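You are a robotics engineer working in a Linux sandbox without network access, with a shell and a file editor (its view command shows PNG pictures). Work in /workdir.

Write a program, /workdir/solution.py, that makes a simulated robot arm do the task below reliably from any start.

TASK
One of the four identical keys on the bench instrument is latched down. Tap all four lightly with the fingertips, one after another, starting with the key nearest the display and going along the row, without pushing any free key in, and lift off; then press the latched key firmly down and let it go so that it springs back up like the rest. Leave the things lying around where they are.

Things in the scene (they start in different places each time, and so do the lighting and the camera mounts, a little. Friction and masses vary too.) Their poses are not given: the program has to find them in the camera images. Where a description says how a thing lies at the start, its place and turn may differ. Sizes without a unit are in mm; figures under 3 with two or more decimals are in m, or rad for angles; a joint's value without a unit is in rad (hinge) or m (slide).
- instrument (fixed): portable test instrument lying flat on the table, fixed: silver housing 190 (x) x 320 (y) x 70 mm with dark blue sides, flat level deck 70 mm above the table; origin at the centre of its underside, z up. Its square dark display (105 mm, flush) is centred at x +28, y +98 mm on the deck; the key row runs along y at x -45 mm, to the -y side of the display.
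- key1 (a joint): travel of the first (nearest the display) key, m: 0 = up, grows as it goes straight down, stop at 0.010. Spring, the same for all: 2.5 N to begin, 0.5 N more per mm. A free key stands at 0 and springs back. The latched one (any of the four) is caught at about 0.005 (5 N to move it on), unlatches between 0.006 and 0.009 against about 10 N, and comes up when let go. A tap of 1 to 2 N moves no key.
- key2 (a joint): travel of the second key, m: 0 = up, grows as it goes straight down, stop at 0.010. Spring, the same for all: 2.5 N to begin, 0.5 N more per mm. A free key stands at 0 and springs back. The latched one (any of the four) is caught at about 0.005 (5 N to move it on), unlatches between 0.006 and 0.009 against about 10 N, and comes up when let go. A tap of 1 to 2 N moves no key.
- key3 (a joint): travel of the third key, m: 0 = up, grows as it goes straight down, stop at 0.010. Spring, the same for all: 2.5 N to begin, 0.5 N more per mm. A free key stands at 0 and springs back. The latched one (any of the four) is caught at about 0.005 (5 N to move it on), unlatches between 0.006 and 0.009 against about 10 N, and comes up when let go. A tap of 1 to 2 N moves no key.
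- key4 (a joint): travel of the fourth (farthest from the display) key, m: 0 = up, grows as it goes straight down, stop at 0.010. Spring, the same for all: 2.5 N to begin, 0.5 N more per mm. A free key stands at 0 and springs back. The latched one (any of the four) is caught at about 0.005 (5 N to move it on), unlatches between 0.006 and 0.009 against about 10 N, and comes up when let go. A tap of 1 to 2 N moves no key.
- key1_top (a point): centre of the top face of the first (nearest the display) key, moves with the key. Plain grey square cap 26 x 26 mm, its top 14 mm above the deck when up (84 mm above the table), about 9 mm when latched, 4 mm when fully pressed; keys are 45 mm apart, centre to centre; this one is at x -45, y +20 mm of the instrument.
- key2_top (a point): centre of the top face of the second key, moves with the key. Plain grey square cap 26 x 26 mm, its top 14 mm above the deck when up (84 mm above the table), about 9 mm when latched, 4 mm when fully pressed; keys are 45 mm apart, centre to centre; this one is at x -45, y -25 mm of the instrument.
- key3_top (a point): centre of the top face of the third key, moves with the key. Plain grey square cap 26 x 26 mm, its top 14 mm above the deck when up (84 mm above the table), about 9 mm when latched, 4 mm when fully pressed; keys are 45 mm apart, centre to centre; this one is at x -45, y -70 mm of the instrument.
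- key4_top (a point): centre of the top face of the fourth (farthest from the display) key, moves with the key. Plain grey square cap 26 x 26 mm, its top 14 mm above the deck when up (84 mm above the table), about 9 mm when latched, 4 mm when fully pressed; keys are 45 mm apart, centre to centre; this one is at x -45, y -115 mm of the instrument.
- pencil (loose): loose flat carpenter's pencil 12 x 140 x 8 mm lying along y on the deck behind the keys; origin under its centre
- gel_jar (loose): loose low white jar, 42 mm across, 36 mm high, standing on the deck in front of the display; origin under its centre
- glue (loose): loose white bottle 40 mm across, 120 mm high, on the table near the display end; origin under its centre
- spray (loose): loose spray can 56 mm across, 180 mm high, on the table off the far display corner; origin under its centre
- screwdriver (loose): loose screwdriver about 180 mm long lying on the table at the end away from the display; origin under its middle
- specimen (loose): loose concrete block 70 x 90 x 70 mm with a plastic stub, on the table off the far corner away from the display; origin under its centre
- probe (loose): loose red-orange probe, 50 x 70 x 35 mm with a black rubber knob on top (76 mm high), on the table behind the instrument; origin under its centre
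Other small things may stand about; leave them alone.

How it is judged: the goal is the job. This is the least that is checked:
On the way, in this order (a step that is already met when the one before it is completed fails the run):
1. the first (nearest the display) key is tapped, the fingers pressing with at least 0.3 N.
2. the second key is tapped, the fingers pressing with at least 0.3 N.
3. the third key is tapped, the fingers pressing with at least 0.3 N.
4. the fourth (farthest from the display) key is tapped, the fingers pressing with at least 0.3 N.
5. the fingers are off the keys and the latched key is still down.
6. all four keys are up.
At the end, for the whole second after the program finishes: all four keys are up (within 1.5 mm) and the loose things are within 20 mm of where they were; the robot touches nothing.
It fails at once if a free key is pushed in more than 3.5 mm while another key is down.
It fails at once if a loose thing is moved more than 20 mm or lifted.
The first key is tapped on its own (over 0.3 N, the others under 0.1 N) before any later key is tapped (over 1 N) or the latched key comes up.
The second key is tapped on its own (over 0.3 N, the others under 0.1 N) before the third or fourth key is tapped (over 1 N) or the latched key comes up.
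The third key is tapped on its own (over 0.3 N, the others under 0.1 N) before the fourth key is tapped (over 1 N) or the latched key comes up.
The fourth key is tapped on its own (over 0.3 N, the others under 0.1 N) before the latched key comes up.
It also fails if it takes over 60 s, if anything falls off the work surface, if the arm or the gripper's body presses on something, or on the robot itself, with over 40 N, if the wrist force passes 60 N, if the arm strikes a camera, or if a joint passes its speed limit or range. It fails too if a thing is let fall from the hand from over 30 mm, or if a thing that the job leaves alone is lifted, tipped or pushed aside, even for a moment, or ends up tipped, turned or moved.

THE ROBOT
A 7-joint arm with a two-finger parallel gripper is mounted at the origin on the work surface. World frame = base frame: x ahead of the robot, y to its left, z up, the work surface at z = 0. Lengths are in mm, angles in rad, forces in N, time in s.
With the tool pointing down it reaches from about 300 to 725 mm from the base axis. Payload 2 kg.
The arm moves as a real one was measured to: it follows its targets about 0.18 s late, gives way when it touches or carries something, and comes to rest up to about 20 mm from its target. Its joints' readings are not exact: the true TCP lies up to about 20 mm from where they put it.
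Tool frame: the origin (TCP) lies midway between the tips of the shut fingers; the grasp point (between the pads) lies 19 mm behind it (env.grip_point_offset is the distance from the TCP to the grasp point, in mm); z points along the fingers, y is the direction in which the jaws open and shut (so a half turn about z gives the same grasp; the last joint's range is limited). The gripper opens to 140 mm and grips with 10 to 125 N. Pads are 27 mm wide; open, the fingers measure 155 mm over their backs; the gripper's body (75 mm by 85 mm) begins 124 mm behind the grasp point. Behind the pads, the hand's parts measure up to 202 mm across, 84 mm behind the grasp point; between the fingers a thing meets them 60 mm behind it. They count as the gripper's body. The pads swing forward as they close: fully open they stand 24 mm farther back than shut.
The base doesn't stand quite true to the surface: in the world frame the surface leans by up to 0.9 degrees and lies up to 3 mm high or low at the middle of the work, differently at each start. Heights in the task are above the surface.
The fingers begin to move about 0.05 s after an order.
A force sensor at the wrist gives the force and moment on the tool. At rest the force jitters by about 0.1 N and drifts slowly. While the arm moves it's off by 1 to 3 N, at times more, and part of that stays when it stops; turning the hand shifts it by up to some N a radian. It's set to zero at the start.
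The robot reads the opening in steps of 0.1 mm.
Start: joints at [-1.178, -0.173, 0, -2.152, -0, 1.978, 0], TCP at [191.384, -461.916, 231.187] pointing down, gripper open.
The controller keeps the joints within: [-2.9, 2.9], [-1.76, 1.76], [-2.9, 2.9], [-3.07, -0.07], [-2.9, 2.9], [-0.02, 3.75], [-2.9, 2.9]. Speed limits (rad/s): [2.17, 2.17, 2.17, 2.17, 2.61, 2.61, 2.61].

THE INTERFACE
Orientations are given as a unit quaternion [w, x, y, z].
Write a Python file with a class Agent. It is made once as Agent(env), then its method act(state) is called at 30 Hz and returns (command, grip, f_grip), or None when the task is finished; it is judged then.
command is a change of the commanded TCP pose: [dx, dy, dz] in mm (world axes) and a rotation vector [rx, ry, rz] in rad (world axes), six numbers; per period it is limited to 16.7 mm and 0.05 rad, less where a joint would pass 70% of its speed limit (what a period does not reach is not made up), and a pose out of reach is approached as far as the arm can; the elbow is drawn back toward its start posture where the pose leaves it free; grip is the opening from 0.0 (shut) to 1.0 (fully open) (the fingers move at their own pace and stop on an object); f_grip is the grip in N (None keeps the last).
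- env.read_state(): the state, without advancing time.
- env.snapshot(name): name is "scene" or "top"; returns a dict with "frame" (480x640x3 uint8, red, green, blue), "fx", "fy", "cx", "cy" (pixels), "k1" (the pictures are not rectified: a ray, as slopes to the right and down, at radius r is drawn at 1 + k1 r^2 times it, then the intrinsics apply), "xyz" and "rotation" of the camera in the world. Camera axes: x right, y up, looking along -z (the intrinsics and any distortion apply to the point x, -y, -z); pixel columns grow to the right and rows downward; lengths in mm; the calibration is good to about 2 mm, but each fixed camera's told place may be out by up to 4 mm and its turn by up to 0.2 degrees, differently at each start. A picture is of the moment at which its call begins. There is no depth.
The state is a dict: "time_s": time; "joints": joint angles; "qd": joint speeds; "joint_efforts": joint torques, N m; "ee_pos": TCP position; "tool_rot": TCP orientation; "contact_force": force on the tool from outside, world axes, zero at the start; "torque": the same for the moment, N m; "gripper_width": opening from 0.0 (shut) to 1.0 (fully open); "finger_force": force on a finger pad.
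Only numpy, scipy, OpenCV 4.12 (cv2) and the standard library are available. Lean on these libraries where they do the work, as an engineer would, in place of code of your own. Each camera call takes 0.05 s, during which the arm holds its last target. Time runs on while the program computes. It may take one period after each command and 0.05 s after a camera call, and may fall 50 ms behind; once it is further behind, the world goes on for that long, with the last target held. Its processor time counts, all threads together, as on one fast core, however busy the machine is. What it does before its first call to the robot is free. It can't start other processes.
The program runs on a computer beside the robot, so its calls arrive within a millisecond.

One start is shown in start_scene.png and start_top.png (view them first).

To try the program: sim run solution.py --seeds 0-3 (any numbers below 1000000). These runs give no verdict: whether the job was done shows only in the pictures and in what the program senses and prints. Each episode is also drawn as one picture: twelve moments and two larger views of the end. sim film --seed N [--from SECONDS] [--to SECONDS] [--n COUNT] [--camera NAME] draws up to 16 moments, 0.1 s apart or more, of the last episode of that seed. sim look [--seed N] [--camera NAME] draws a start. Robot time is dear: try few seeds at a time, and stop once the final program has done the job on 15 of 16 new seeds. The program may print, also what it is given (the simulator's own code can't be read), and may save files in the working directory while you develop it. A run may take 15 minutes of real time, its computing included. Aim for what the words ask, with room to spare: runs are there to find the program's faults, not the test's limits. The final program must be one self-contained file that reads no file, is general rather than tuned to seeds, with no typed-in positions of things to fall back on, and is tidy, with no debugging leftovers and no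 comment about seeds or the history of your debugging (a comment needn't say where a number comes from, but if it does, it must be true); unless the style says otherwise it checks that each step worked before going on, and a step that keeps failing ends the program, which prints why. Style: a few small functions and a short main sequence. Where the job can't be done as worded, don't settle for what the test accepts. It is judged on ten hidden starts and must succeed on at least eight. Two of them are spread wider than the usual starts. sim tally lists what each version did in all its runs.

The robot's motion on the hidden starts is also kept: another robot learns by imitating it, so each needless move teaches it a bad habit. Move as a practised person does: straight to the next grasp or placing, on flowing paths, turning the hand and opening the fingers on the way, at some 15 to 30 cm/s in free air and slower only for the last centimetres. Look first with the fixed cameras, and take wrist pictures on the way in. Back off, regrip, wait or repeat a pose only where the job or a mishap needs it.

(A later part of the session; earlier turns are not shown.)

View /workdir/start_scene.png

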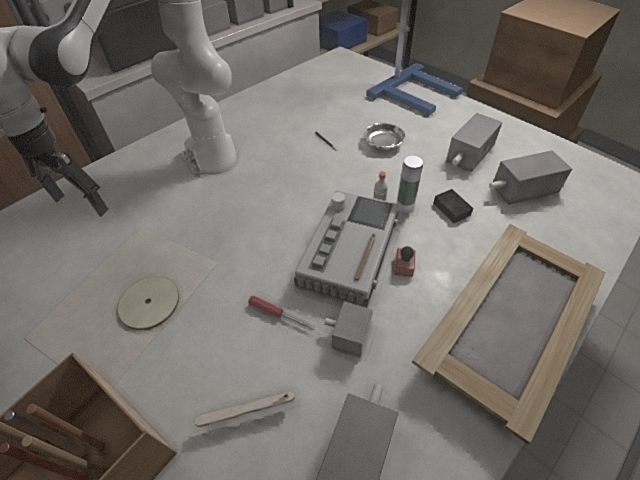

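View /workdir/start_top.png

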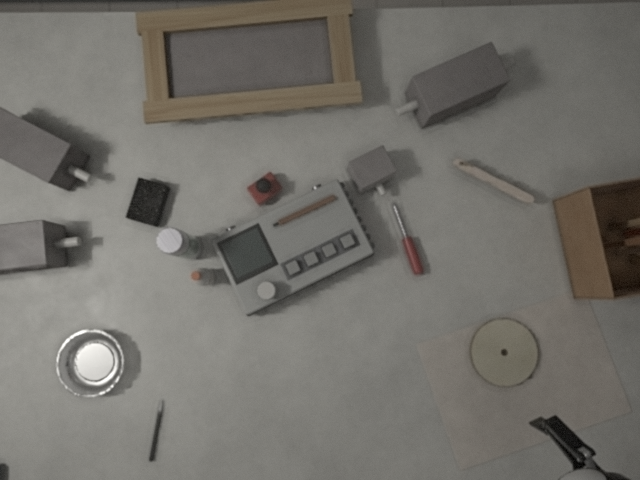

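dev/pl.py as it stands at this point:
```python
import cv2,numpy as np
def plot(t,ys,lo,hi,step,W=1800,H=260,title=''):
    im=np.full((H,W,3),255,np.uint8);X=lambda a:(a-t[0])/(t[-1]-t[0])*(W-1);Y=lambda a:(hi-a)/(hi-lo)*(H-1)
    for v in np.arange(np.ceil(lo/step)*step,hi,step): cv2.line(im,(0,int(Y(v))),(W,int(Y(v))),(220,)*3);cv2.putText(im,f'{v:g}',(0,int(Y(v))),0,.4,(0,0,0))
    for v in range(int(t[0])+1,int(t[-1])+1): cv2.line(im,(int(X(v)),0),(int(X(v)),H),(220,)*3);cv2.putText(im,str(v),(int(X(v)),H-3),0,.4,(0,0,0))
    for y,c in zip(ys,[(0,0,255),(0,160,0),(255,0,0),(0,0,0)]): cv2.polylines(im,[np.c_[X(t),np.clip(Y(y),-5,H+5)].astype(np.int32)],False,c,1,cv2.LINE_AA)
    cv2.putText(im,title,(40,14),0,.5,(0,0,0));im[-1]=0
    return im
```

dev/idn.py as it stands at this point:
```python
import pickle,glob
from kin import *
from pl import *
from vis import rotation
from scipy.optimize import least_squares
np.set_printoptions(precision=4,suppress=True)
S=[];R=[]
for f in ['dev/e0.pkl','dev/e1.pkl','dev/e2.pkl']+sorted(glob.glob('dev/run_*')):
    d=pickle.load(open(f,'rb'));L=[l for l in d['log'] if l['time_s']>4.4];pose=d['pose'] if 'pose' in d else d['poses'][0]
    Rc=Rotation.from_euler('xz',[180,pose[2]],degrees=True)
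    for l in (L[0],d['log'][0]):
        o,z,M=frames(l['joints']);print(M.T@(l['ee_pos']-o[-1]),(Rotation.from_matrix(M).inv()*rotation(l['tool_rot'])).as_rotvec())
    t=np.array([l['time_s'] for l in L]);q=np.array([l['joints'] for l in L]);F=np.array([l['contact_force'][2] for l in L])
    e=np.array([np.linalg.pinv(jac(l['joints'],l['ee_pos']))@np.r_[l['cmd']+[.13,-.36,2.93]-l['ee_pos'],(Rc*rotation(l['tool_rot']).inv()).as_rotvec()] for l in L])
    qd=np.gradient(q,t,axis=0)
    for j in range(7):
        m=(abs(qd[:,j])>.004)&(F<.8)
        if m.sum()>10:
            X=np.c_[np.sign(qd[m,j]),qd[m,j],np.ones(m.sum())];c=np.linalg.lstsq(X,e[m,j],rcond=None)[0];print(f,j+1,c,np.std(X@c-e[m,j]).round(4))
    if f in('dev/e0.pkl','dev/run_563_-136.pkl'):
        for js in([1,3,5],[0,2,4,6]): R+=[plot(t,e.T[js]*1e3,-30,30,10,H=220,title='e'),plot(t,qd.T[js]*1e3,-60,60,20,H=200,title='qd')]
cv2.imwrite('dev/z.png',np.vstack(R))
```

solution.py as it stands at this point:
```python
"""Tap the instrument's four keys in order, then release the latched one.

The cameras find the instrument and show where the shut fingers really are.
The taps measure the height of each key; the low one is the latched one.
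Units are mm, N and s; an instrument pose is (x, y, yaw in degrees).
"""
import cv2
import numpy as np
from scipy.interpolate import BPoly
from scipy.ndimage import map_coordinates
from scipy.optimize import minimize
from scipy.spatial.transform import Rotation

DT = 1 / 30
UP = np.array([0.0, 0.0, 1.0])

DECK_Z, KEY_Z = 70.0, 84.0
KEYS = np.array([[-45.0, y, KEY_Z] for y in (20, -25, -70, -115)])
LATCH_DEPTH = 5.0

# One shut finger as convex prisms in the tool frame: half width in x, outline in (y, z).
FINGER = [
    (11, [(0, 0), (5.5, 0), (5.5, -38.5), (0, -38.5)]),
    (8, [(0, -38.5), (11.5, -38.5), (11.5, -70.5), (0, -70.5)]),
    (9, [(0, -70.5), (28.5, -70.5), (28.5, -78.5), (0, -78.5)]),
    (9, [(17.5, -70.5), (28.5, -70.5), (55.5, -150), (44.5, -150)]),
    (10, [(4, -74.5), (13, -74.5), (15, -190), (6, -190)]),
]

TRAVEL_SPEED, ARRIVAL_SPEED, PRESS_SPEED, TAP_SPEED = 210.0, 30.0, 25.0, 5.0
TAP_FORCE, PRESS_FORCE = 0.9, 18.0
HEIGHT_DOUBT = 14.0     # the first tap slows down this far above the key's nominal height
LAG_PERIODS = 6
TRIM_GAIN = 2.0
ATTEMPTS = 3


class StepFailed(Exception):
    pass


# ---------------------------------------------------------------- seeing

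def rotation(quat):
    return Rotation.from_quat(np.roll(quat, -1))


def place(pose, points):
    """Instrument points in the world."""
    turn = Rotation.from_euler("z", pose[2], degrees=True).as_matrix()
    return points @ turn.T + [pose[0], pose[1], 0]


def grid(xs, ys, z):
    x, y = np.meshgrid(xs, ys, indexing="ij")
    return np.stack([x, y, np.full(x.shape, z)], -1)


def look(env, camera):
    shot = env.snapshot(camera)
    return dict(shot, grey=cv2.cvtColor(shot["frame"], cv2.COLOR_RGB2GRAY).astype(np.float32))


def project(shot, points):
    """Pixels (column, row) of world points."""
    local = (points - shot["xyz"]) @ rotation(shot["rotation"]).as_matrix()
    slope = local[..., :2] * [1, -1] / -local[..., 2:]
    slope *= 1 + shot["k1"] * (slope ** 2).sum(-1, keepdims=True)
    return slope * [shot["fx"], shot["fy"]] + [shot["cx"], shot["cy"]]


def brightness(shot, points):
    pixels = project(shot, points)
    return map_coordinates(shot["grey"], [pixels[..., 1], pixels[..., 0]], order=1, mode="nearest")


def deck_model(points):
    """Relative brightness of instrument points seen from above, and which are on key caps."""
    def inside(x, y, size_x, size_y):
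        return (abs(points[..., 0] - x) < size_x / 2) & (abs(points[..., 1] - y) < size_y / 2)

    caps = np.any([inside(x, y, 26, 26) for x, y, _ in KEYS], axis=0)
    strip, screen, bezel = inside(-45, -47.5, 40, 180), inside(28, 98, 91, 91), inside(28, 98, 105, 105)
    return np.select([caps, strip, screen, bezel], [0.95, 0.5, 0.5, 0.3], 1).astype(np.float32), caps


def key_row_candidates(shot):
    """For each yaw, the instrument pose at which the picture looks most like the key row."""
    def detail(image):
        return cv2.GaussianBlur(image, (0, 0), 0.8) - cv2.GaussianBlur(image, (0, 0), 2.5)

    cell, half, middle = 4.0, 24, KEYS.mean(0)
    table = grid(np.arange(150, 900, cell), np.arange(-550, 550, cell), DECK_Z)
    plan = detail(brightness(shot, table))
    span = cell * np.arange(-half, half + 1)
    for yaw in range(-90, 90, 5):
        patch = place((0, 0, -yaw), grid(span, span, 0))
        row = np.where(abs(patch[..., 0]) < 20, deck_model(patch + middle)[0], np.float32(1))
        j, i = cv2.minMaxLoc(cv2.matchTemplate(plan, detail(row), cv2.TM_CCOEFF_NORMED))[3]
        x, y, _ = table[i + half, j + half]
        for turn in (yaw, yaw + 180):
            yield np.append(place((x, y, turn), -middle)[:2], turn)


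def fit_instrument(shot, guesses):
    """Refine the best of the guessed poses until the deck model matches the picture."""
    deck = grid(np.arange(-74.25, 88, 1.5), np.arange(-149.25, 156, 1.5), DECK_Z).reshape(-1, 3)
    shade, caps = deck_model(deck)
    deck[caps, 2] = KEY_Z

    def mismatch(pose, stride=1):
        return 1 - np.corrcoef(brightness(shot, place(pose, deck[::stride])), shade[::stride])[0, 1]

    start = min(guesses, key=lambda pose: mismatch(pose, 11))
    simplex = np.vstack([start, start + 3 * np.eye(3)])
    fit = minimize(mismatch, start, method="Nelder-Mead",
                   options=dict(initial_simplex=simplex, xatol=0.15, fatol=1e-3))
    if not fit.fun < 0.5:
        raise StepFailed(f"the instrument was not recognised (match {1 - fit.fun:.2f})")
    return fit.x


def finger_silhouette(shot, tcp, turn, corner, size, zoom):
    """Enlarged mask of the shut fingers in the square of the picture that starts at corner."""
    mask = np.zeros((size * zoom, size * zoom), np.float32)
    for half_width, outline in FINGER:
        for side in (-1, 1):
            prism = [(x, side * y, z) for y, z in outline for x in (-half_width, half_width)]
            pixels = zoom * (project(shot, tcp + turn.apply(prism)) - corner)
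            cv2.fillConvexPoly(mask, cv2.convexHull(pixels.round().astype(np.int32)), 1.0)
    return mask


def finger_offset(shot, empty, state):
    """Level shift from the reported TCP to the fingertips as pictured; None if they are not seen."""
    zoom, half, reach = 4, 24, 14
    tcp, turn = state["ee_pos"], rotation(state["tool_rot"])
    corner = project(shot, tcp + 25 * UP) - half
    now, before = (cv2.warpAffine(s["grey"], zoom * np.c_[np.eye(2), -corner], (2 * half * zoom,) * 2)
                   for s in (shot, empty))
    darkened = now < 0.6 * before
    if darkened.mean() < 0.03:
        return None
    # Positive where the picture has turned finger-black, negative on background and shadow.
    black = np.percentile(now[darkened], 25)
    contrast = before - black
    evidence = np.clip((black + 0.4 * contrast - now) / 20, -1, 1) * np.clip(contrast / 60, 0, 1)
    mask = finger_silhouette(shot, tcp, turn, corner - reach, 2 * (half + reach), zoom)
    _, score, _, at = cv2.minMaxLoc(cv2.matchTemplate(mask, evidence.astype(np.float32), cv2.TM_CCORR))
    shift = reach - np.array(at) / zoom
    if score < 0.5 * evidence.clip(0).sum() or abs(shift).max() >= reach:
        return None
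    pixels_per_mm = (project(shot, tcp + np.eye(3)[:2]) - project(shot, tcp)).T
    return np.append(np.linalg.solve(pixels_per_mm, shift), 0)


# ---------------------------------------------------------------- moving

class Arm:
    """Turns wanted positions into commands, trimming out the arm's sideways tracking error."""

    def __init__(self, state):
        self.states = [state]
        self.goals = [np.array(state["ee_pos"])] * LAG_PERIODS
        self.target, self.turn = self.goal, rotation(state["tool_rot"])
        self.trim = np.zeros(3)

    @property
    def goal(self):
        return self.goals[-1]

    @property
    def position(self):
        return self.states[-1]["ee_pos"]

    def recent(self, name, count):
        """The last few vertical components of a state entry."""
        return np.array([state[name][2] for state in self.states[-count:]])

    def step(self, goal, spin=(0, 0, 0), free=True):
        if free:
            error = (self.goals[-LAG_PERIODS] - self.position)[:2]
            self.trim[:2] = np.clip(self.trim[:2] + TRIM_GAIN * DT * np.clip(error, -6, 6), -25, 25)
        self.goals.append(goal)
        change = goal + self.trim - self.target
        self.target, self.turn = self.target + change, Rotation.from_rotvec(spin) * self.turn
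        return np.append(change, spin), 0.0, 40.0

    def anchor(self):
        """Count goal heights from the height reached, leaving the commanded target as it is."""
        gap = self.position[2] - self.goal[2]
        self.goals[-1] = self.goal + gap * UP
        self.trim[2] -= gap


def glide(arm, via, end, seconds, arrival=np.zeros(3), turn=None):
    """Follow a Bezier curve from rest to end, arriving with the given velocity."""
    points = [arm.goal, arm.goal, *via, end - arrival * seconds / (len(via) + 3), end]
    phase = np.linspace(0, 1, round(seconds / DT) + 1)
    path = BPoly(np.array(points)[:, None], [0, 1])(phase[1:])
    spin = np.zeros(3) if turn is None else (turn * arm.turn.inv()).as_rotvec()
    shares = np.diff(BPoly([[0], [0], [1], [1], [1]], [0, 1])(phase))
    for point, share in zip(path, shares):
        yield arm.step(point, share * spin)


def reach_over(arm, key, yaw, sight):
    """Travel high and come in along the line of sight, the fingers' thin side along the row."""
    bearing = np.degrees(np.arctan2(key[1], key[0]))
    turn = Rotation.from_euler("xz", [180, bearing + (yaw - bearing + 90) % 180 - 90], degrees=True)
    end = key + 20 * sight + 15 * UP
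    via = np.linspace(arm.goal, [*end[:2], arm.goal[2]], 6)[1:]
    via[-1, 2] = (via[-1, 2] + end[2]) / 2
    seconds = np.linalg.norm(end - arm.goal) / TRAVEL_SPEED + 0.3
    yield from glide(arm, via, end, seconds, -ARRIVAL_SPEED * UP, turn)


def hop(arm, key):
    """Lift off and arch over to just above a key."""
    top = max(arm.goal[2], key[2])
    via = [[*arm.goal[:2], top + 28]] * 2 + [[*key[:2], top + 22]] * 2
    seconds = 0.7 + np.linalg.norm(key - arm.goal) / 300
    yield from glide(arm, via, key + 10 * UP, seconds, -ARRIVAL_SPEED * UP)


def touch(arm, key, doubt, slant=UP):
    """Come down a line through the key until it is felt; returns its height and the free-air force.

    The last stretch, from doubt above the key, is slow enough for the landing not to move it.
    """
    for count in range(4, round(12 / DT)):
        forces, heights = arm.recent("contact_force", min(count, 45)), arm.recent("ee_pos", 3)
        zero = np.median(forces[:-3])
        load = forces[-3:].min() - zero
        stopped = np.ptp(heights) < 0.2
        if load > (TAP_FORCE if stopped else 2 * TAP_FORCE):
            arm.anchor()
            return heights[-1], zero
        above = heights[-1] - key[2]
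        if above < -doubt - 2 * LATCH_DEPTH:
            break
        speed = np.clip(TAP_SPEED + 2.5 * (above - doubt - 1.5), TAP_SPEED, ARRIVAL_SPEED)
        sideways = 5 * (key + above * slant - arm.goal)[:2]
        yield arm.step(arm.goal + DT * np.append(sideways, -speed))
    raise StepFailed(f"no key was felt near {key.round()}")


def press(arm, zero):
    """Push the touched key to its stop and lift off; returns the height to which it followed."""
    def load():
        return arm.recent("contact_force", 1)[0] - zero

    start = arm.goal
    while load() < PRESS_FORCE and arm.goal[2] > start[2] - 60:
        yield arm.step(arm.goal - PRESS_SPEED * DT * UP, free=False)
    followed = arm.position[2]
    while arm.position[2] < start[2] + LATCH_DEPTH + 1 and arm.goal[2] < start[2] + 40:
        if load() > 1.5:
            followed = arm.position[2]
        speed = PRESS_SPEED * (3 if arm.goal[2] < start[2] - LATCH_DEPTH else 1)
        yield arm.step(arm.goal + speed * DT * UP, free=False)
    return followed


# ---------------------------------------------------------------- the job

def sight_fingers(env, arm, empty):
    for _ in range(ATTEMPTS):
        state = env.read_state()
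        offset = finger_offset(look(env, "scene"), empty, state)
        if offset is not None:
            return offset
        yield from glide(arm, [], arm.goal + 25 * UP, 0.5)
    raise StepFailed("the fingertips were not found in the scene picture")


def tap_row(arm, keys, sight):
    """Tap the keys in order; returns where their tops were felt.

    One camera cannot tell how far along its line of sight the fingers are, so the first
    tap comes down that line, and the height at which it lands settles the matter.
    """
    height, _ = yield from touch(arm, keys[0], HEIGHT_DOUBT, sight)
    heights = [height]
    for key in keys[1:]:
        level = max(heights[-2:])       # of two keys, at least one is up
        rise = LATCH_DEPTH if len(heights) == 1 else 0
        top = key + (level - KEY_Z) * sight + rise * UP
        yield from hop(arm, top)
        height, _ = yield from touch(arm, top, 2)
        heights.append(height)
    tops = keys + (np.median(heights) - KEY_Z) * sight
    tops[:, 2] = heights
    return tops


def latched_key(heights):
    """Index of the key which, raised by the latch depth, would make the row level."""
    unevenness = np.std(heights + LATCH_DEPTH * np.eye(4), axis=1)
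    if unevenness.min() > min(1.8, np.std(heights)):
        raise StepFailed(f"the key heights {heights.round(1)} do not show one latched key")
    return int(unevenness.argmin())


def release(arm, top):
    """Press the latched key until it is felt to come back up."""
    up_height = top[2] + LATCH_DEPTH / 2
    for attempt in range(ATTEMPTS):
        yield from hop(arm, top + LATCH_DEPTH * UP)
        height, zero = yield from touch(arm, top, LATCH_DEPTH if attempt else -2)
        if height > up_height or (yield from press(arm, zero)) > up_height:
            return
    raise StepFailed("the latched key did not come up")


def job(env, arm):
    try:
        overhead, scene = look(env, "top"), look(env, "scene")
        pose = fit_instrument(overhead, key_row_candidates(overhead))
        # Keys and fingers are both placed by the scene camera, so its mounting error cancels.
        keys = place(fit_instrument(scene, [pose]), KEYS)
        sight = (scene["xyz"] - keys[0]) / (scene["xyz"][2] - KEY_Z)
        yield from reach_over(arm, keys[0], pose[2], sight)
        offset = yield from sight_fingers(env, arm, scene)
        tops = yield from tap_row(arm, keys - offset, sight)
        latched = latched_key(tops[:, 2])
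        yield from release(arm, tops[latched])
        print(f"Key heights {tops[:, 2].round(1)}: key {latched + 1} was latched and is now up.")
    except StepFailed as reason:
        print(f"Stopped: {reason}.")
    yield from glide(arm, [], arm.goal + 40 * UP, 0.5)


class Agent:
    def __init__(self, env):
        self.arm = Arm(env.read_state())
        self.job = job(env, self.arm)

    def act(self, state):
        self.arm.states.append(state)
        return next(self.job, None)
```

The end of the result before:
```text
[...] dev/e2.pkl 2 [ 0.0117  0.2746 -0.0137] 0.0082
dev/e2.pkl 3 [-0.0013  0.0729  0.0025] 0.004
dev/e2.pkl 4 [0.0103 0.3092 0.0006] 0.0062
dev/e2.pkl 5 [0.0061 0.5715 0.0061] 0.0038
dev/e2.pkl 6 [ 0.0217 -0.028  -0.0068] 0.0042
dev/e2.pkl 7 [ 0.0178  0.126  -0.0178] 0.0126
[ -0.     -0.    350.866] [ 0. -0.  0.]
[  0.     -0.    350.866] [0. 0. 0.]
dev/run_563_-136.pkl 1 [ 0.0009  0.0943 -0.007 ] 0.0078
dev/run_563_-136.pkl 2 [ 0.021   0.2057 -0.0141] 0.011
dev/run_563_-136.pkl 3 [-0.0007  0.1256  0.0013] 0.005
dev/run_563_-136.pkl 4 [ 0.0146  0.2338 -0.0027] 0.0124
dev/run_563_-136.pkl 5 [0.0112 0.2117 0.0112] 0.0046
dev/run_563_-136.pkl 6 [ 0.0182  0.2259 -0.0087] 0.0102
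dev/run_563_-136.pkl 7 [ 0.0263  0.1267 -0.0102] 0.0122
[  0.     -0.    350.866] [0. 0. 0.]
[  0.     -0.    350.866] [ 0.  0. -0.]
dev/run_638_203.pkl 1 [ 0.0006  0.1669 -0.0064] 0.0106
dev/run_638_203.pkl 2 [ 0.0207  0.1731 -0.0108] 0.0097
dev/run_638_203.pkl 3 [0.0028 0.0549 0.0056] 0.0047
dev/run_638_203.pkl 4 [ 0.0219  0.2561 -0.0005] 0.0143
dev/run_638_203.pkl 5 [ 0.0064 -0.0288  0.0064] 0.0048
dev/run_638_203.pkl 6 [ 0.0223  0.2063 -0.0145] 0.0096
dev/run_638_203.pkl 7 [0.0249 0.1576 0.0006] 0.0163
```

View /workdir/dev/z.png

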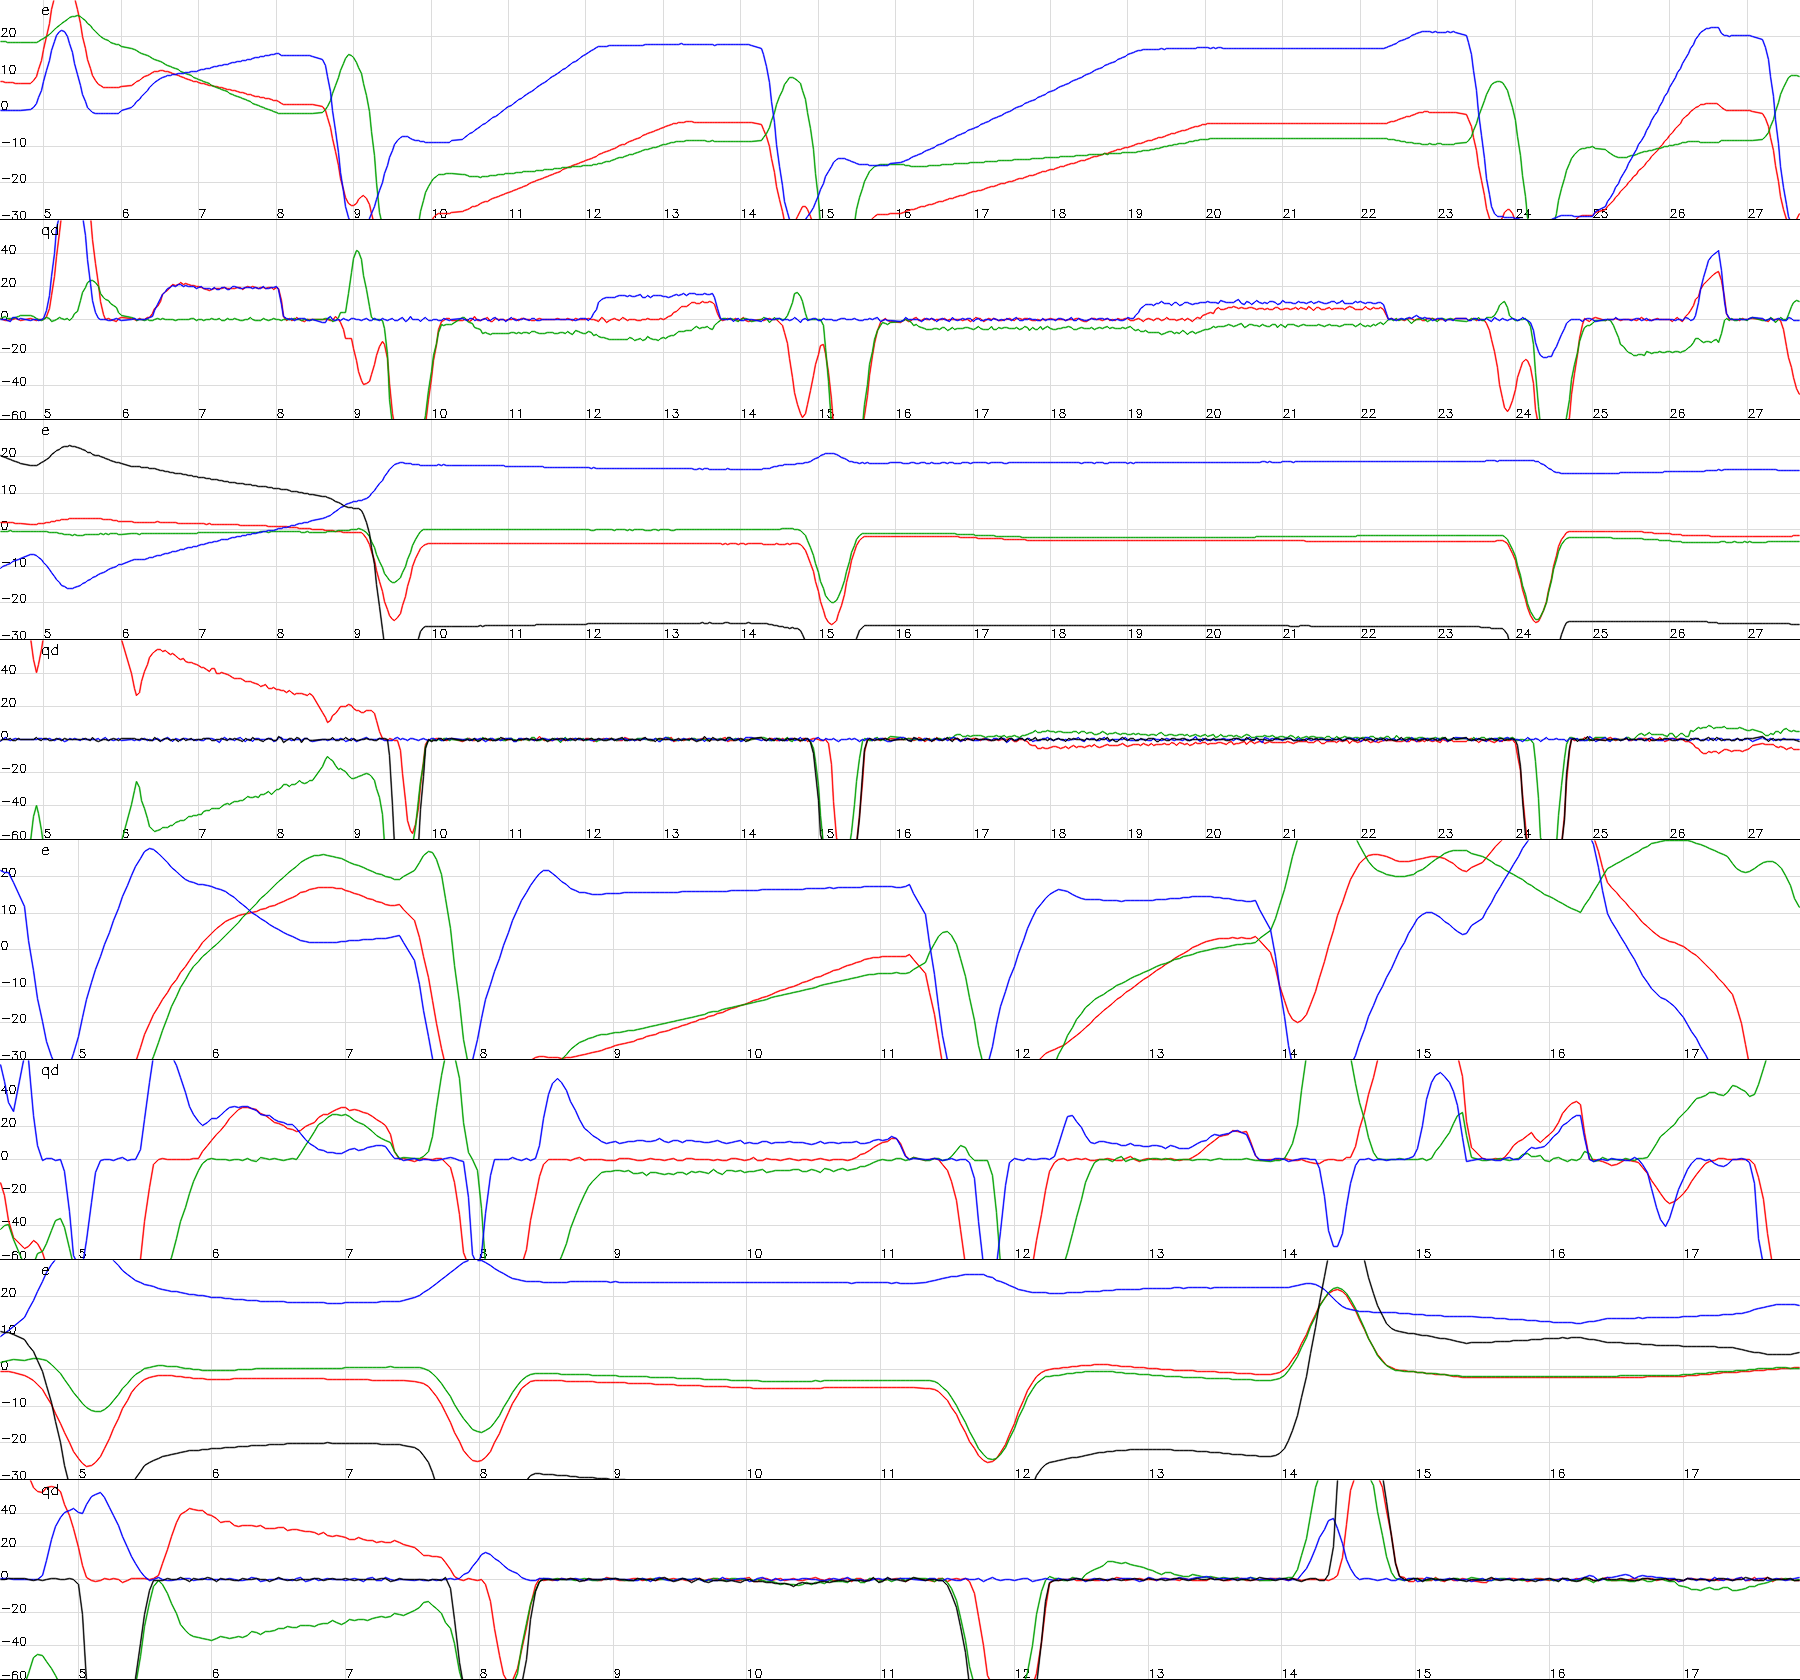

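```bash
cd /workdir; cat > dev/model.py <<'E'
import numpy as np,cv2,math
from scipy.spatial.transform import Rotation
A=[0,0,0,82.5,-82.5,0,88];Dd=[333,0,316,0,384,0,0];AL=np.pi/2*np.array([0,-1,1,1,-1,1,1])
Q0=np.array([-1.178,-0.173,0,-2.152,0,1.978,0])
def fk(q,J=False):
    R=np.eye(3);p=np.zeros(3);o=[];z=[]
    for a,d,al,t in zip(A,Dd,AL,q):
        ca,sa,c,s=math.cos(al),math.sin(al),math.cos(t),math.sin(t)
        p=p+a*R[:,0];R=R@np.array([[c,-s,0],[ca*s,ca*c,-sa],[sa*s,sa*c,ca]]);p=p+d*R[:,2];o.append(p);z.append(R[:,2])
    p=p+350.866*R[:,2]
    return (p,R,np.c_[np.cross(z,p-np.array(o)),z].T) if J else (p,R)
def ik(q,p,R,k):
    a,B,J=fk(q,True);Ji=np.linalg.solve(J@J.T,J).T
    return q+Ji@np.r_[p-a,cv2.Rodrigues(R@B.T)[0].ravel()]+k*(np.eye(7)-Ji@J)@(Q0-q)
def dyn(q,v,qc0,qc1,P):
    b,tau,m,bias=P;h=1/150
    for i in range(5):
        u=v+h*(qc0+(qc1-qc0)*(i+.5)/5-q+bias)/m
        v=np.sign(u)*np.maximum(abs(u)-h*b/m,0)/(1+h*tau/m);q=q+h*v
    return q,v
if __name__=='__main__':
    import pickle,glob
    from scipy.interpolate import BPoly
    from scipy.optimize import least_squares
    np.set_printoptions(precision=4,suppress=True)
    best=None
    for k in(.005,.01,.02):
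      S=[]
      for f in ['dev/e0.pkl','dev/e1.pkl']+sorted(glob.glob('dev/run_*')):
        d=pickle.load(open(f,'rb'));L=[l for l in d['log'] if l['time_s']<14.3];pose=d['pose'] if 'pose' in d else d['poses'][0]
        R1=Rotation.from_euler('xz',[180,pose[2]],degrees=True);R0=Rotation.from_quat(np.roll(L[0]['tool_rot'],-1));rv=(R1*R0.inv()).as_rotvec()
        p0,M0=fk(Q0);q=Q0;C=[]
        for i,l in enumerate(L):
            if 'pose' in d:u=min(1,(i+1)/100);u=u**3*(10-15*u+6*u*u)
            else:u=float(BPoly([[0],[0],[1],[1],[1]],[0,1])(min(1,(i+1)/sum(x['time_s']<d['shots'][2]['st']['time_s']-.001 for x in L))))
            q=ik(q,p0+l['cmd']-L[0]['ee_pos'],Rotation.from_rotvec(rv*u).as_matrix()@M0,k);C.append(q)
        t=np.array([l['time_s'] for l in L]);T=np.arange(t[1],t[-1],1/30)[:405];ip=lambda X:np.array([np.interp(T,t,x) for x in np.array(X).T]).T
        S.append((ip(C),ip([l['joints'] for l in L])))
      C=np.stack([s[0] for s in S],1);Q=np.stack([s[1] for s in S],1)
      def sim(x):
        q=Q[0];v=0*q;O=[]
        for i in range(len(C)):O.append(q);q,v=dyn(q,v,C[max(i-1,0)],C[i],x.reshape(4,7))
        return np.array(O)
      r=least_squares(lambda x:(sim(x)-Q).ravel(),np.repeat([.01,.15,.01,0],7),bounds=(np.repeat([0,.01,.001,-.05],7),np.repeat([.05,.5,.05,.05],7)),x_scale=np.repeat([.01,.1,.01,.01],7),max_nfev=15)
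      E=np.array([fk(a)[0]-fk(b)[0] for a,b in zip(sim(r.x).reshape(-1,7),Q.reshape(-1,7))])
      print(k,r.x.reshape(4,7),r.fun.reshape(-1,7).std(0),E.std(0))
      if best is None or r.cost<best[0]:best=(r.cost,k,r.x.reshape(4,7))
    pickle.dump(best,open('dev/model.pkl','wb'))
E
python3 dev/model.py
```

```text
0.005 [[ 0.      0.0484  0.      0.0199  0.05    0.0357  0.0348]
 [ 0.0535  0.1561  0.01    0.2425  0.5     0.0922  0.0161]
 [ 0.0152  0.001   0.001   0.0229  0.001   0.0323  0.0024]
 [ 0.05   -0.0106 -0.05    0.0013  0.05    0.0247 -0.05  ]] [0.1778 0.0225 0.1723 0.0055 0.0864 0.0106 0.0643] [ 9.7209 12.9794 11.4205]
0.01 [[ 0.0209  0.0353  0.      0.0194  0.0498  0.0277  0.0314]
 [ 0.0239  0.1934  0.0495  0.2446  0.3667  0.1516  0.0663]
 [ 0.001   0.004   0.0173  0.0204  0.0015  0.0215  0.0086]
 [ 0.05   -0.0093 -0.05    0.0016  0.0498  0.0207 -0.0453]] [0.162  0.0214 0.1665 0.0055 0.0818 0.0107 0.0617] [ 8.5583 10.7496  7.1502]
0.02 [[ 0.0304  0.0368  0.      0.0197  0.05    0.0313  0.0309]
 [ 0.0218  0.1863  0.0568  0.2428  0.4069  0.1101  0.0469]
 [ 0.0017  0.0036  0.0068  0.0235  0.001   0.023   0.0051]
 [ 0.05   -0.007  -0.05    0.0017  0.05    0.0213 -0.0471]] [0.1543 0.02   0.1646 0.0054 0.0769 0.0099 0.0599] [ 8.0352 13.5769  7.737 ]
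```

```bash
cd /workdir; python3 - <<'E'
import pickle,numpy as np
np.set_printoptions(precision=3,suppress=True)
for f in('dev/run_563_-136.pkl','dev/run_638_203.pkl'):
    for l in pickle.load(open(f,'rb'))['log'][:420:25]:print(round(l['time_s'],1),l['joints'])
E
```

```text
0.0 [-1.178 -0.167  0.    -2.151 -0.     1.978  0.   ]
1.1 [-1.078 -0.229  0.105 -2.221  0.02   1.978  0.086]
2.0 [-0.808 -0.267  0.31  -2.273  0.072  2.012  0.345]
2.8 [-0.579  0.044  0.382 -2.116 -0.016  2.152  0.608]
3.7 [-0.473  0.181  0.283 -2.059 -0.054  2.222  0.64 ]
4.5 [-0.395  0.193  0.216 -2.078 -0.054  2.252  0.64 ]
5.4 [-0.368  0.058  0.131 -2.194 -0.029  2.248  0.592]
6.2 [-0.347  0.056  0.106 -2.234 -0.029  2.278  0.587]
7.1 [-0.323  0.077  0.082 -2.226 -0.029  2.292  0.587]
8.0 [-0.309  0.076  0.056 -2.208 -0.028  2.292  0.576]
8.8 [-0.323  0.03   0.01  -2.286 -0.025  2.297  0.515]
9.6 [-0.323  0.03   0.01  -2.294 -0.025  2.307  0.515]
10.4 [-0.323  0.03   0.009 -2.3   -0.024  2.316  0.514]
11.3 [-0.323  0.033  0.008 -2.303 -0.024  2.323  0.513]
12.2 [-0.362 -0.032 -0.036 -2.34  -0.024  2.308  0.432]
13.0 [-0.364 -0.035 -0.032 -2.367 -0.024  2.317  0.429]
13.8 [-0.364 -0.029 -0.03  -2.367 -0.024  2.326  0.429]
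0.0 [-1.178 -0.167  0.    -2.151  0.     1.978 -0.   ]
1.1 [-1.089 -0.26   0.067 -2.253  0.009  1.978 -0.041]
2.0 [-0.752 -0.463  0.229 -2.43   0.102  1.978 -0.154]
2.8 [-0.42  -0.258  0.395 -2.273  0.11   2.034 -0.169]
3.6 [-0.159  0.18   0.421 -1.916 -0.076  2.074 -0.079]
4.5 [ 0.001  0.352  0.305 -1.796 -0.11   2.118 -0.066]
5.3 [ 0.084  0.387  0.222 -1.784 -0.106  2.149 -0.066]
6.2 [ 0.149  0.385  0.169 -1.808 -0.079  2.173 -0.066]
7.1 [ 0.198  0.367  0.125 -1.837 -0.062  2.19  -0.066]
7.9 [ 0.191  0.325  0.06  -1.84  -0.04   2.18  -0.125]
8.7 [ 0.194  0.35   0.056 -1.847 -0.036  2.185 -0.13 ]
9.6 [ 0.177  0.358  0.014 -1.788 -0.023  2.167 -0.195]
10.4 [ 0.16   0.391  0.008 -1.782 -0.018  2.167 -0.219]
11.3 [ 0.159  0.397  0.003 -1.74  -0.018  2.154 -0.227]
12.2 [ 0.108  0.424 -0.01  -1.729 -0.01   2.146 -0.291]
13.0 [ 0.109  0.431 -0.005 -1.714 -0.01   2.146 -0.291]
13.9 [ 0.269  0.367  0.047 -1.791 -0.01   2.147 -0.107]
```

```bash
cd /workdir; sed -i 's/@(Q0-q)/@((Q0-q)*np.eye(7)[2])/; s/for k in(.005,.01,.02)/for k in(.02,.024,.028)/' dev/model.py; python3 dev/model.py
```

```text
0.02 [[ 0.0033  0.0185  0.      0.0188  0.0154  0.0264  0.0257]
 [ 0.1676  0.2407  0.0874  0.2446  0.2094  0.0706  0.1327]
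 [ 0.05    0.0206  0.001   0.0251  0.001   0.0081  0.0059]
 [ 0.0301  0.0133 -0.0302  0.0035  0.0078  0.0098 -0.0058]] [0.0167 0.0048 0.018  0.0052 0.011  0.0069 0.0091] [4.4298 4.8864 3.8293]
0.024 [[ 0.0061  0.0181  0.0087  0.0188  0.0152  0.0265  0.0258]
 [ 0.1384  0.2403  0.1253  0.2443  0.1977  0.0727  0.1402]
 [ 0.0249  0.0233  0.001   0.0255  0.001   0.0085  0.0105]
 [ 0.0057  0.0142 -0.0107  0.0036  0.0015  0.0095 -0.0019]] [0.0083 0.0047 0.0098 0.0052 0.0051 0.0068 0.0055] [3.9287 2.5892 3.7694]
0.028 [[ 0.0137  0.018   0.0045  0.0188  0.0173  0.0264  0.0251]
 [ 0.0988  0.2395  0.2341  0.2441  0.175   0.0753  0.1499]
 [ 0.0073  0.0256  0.0081  0.0257  0.014   0.0087  0.013 ]
 [-0.0152  0.0148  0.0107  0.0037 -0.0021  0.0094  0.0012]] [0.0079 0.0047 0.0093 0.0052 0.0029 0.0067 0.0034] [4.5731 4.7169 3.7804]
```

```bash
cd /workdir; sed -i 's/for k in(.02,.024,.028)/for k in(.0255,)/' dev/model.py; cat >> dev/model.py <<'E'
    from pl import plot
    M=sim(r.x);T=np.arange(405)/30
    cv2.imwrite('dev/z.png',np.vstack([np.hstack([plot(T,[1e3*(C-Q)[:,n,j],1e3*(C-M)[:,n,j],200*np.gradient(Q[:,n,j])*30],-70,70,20,W=900,H=260,title=f'run{n} j{j+1}') for n in ns]) for ns in((0,2),(1,3)) for j in(1,3,5)]))
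E
python3 dev/model.py
```

View /workdir/dev/z.png

```text
0.0255 [[ 0.0087  0.0181  0.006   0.0188  0.0158  0.0264  0.0255]
 [ 0.1221  0.24    0.175   0.2442  0.1887  0.0749  0.1437]
 [ 0.0141  0.0242  0.001   0.0256  0.0063  0.0087  0.0118]
 [-0.0028  0.0145 -0.0013  0.0036 -0.0002  0.0095 -0.0006]] [0.0073 0.0047 0.0085 0.0052 0.0037 0.0068 0.0045] [4.078  2.7135 3.7659]
```

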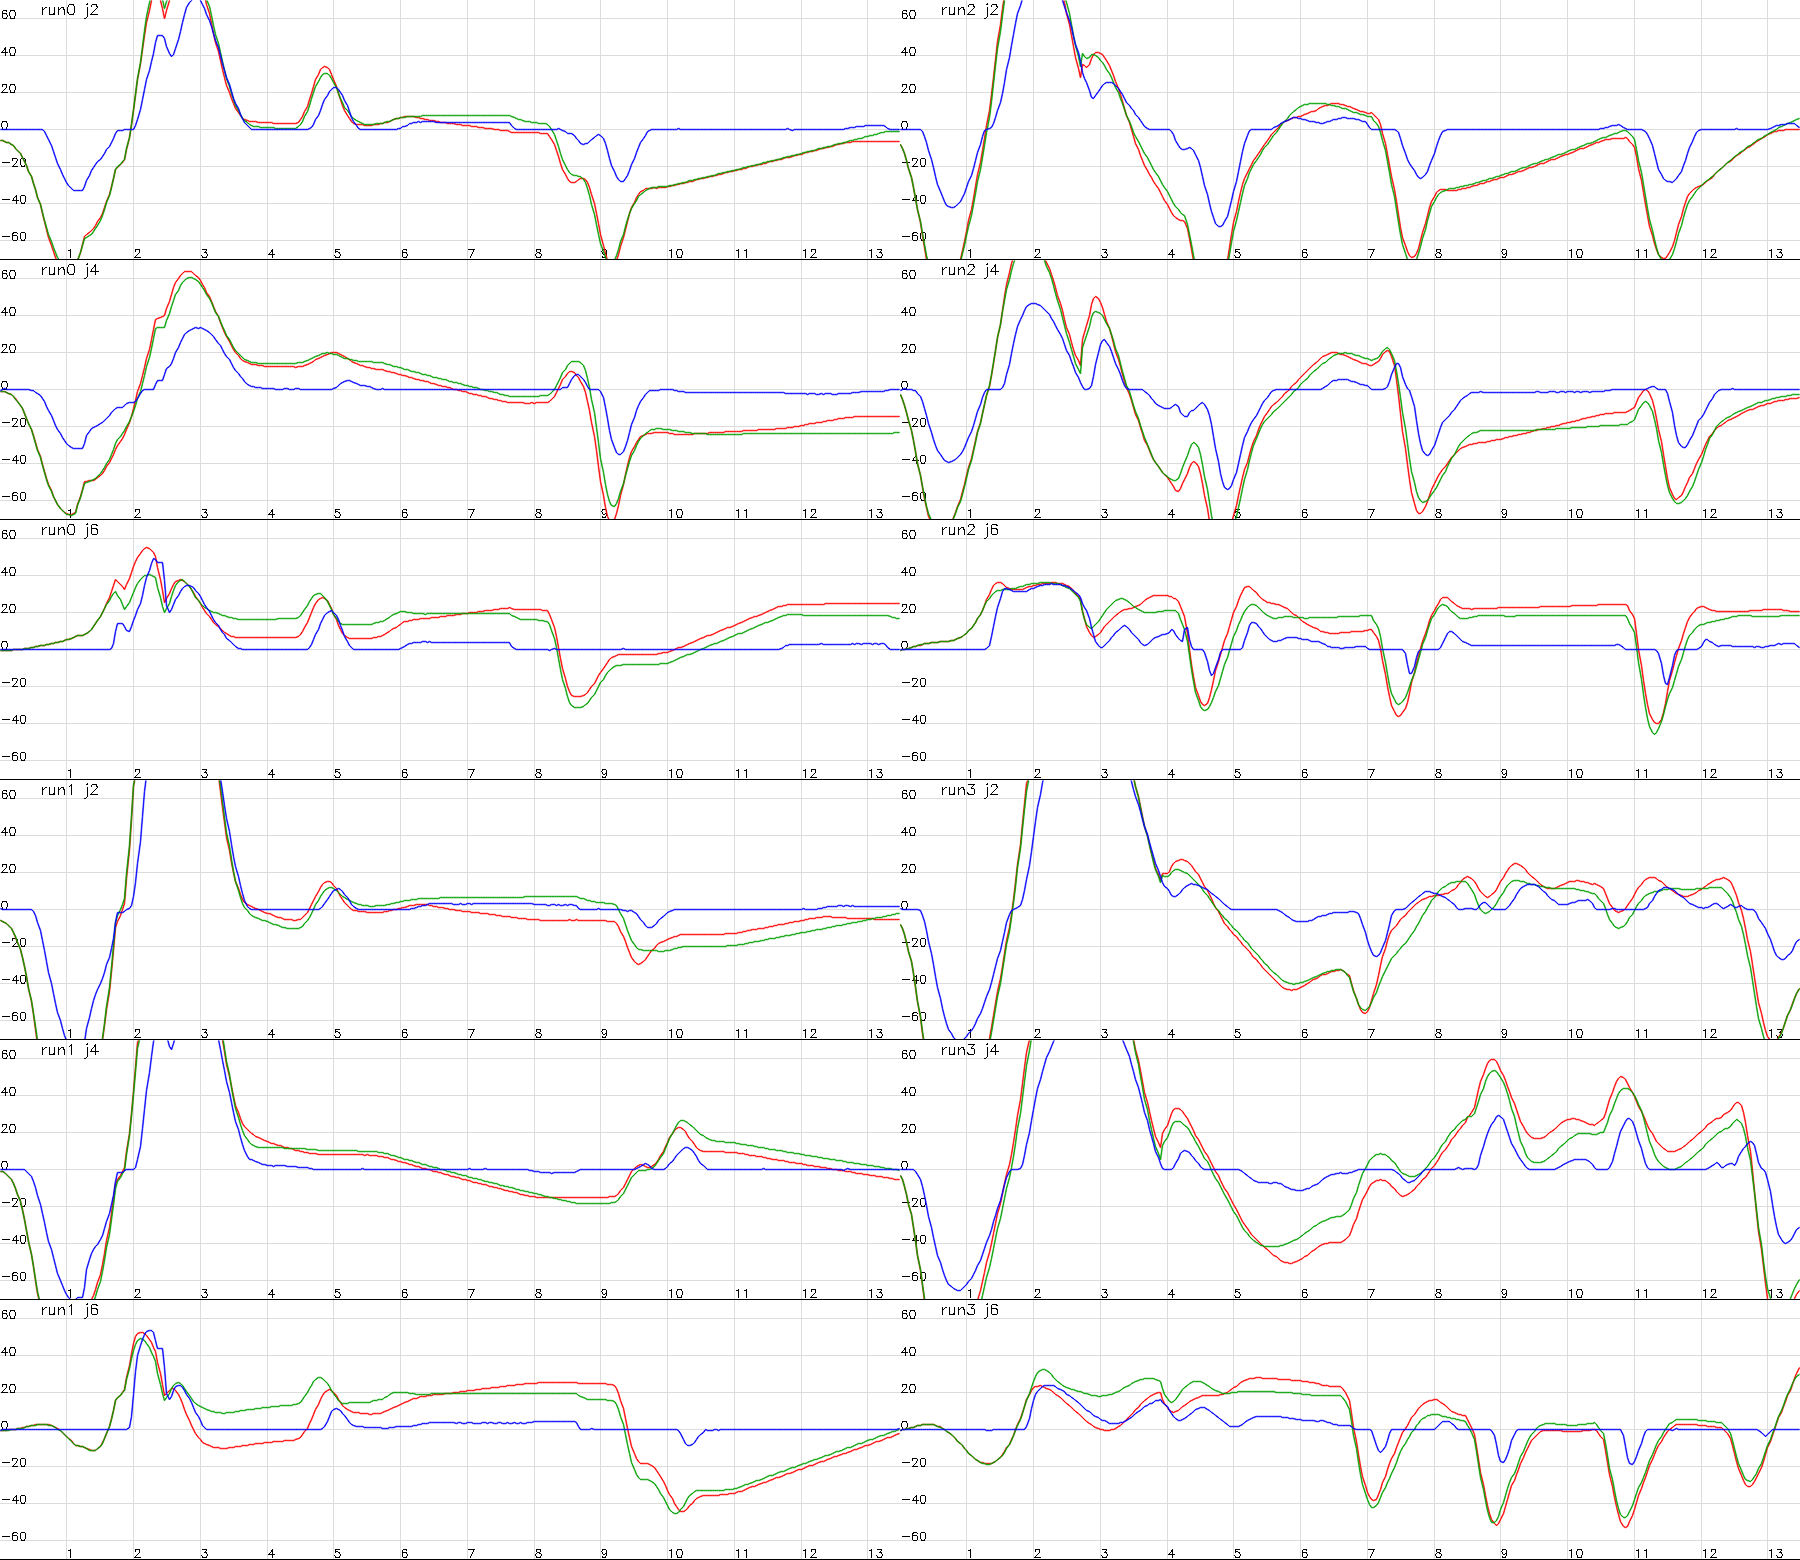

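```bash
cd /workdir; python3 - <<'E'
s=open('solution.py').read()
a=s.index('class Arm:');b=s.index('def glide')
s=s[:a]+'''class Arm:
    """Turns wanted positions into commands, with feedback against the joints' friction."""

    def __init__(self, state):
        self.states = [state]
        self.goals = [np.array(state["ee_pos"])]
        self.target, self.turn = self.goal, rotation(state["tool_rot"])
        self.error, self.trim = np.zeros(3), np.zeros(3)

    @property
    def goal(self):
        return self.goals[-1]

    @property
    def position(self):
        return self.states[-1]["ee_pos"]

    def recent(self, name, count):
        """The last few vertical components of a state entry."""
        return np.array([state[name][2] for state in self.states[-count:]])

    def step(self, goal, spin=(0, 0, 0)):
        expected = np.mean(self.goals[-LAG_WINDOW:], axis=0)
        self.error += 0.5 * (np.clip(expected - self.position, -12, 12) - self.error)
        self.trim[:2] = np.clip(self.trim + TRIM_GAIN * DT * self.error, -20, 20)[:2]
        self.goals.append(goal)
        change = np.clip(goal + ERROR_GAIN * self.error + self.trim - self.target, -11, 11)
        self.target, self.turn = self.target + change, Rotation.from_rotvec(spin) * self.turn
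        return np.append(change, spin), 0.0, 40.0


'''+s[b:]
s=s.replace('LAG_PERIODS = 6\nTRIM_GAIN = 2.0','LAG_WINDOW = 12         # the lagging arm should be at the mean of this many past goals\nERROR_GAIN, TRIM_GAIN = 1.5, 2.0')
s=s.replace('            arm.anchor()\n','').replace(', free=False','')
s=s.replace('end = key + 20 * sight + 15 * UP','end = key + 36 * sight').replace('-ARRIVAL_SPEED * UP, turn)','-ARRIVAL_SPEED * sight, turn)')
s=s.replace('''        sideways = 5 * (key + above * slant - arm.goal)[:2]
        yield arm.step(arm.goal + DT * np.append(sideways, -speed))''','''        to_line = key + (arm.goal[2] - key[2]) * slant - arm.goal
        yield arm.step(arm.goal + DT * (5 * to_line - speed * slant))''')
s=s.replace('''np.clip(TAP_SPEED + 2.5 * (above - doubt - 1.5), TAP_SPEED, ARRIVAL_SPEED)''','''np.clip(TAP_SPEED + 4 * (min(heights[-1], arm.goal[2]) - key[2] - doubt), TAP_SPEED, ARRIVAL_SPEED)''')
open('solution.py','w').write(s)
E
cat > dev/off.py <<'E'
import sys,pickle,itertools;sys.path.insert(0,'.')
from model import *
from multiprocessing import Pool
P=pickle.load(open('dev/model.pkl','rb'))[2]
def ep(S,seed):
    r=np.random.default_rng(seed);pose=[r.uniform(480,660),r.uniform(-180,220),r.uniform(-50,40)]
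    keys=S['place'](pose,S['KEYS']);cam=np.array([1030,-480,830]);sight=(cam-keys[0])/(830-84);dz=r.uniform(4,11)
    tops=keys+dz*sight;tops[:,2]+=np.arange(4)*r.uniform(-.7,.7);tops[r.integers(4),2]-=5
    Pp=P*[[r.uniform(.8,1.2)],[1],[1],[1]]
    q=Q0+[0,.006,0,0,0,0,0];qc=Q0;v=0*q;pc,Rc=fk(qc);f=0
    st=lambda:dict(ee_pos=fk(q)[0],tool_rot=np.roll(Rotation.from_matrix(fk(q)[1]).as_quat(),1),contact_force=np.array([0,0,f]))
    arm=S['Arm'](st());out=[];Z=[]
    def job():
        yield from S['reach_over'](arm,keys[0],pose[2],sight)
        yield from S['tap_row'](arm,keys+off,sight)
    off=np.r_[r.uniform(-12,12,2),0];tops+=off
    for n,(c,_,_) in enumerate(job()):
        pc=pc+c[:3];Rc=cv2.Rodrigues(c[3:])[0]@Rc;q0=qc;qc=ik(qc,pc,Rc,.0255);q1,v=dyn(q,v,q0,qc,Pp);p=fk(q1)[0]
        k=np.linalg.norm((tops-p)[:,:2],axis=1).argmin()
        if p[2]<tops[k,2] or (f and p[2]<Z[-1]+.02):
            if not f and len(out)==k:out.append((np.linalg.norm((p-tops[k])[:2]),(Z[-3]-Z[-1])*15,n/30))
            f=2;v=0*v
        else:q=q1;f=0
        arm.states.append(st());Z.append(arm.position[2])
    return out
def run(a):
    src=open('solution.py').read()
    for x,y in a.get('rep',[]):assert x in src;src=src.replace(x,y)
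    S={};exec(src,S);S.update(a);o=[ep(S,i) for i in range(16)];o=np.array([x for x in o if len(x)==4])
    return f"{a} n{len(o)} err mean {o[:,:,0].mean(0).round(1)} max {o[:,:,0].max(0).round(1)} v mean {o[:,:,1].mean(0).round(1)} max {o[:,:,1].max(0).round(0)} t {o[:,:,2].mean(0).round(1)}"
if __name__=='__main__':
    for l in Pool(4).map(run,eval(sys.argv[1])):print(l)
E
OMP_NUM_THREADS=1 python3 dev/off.py "[dict(ERROR_GAIN=p,TRIM_GAIN=i) for p in(0,1,2,3) for i in(0,1,3)]"
```

```text
Traceback (most recent call last):
  File "/workdir/dev/off.py", line 32, in <module>
    for l in Pool(4).map(run,eval(sys.argv[1])):print(l)
             ~~~~~~~~~~~^^^^^^^^^^^^^^^^^^^^^^^
multiprocessing.pool.MaybeEncodingError: Error sending result: '<multiprocessing.pool.ExceptionWithTraceback object at 0x7fd7e973aba0>'. Reason: 'PicklingError("Can't pickle <class 'StepFailed'>: attribute lookup StepFailed on builtins failed")'
```

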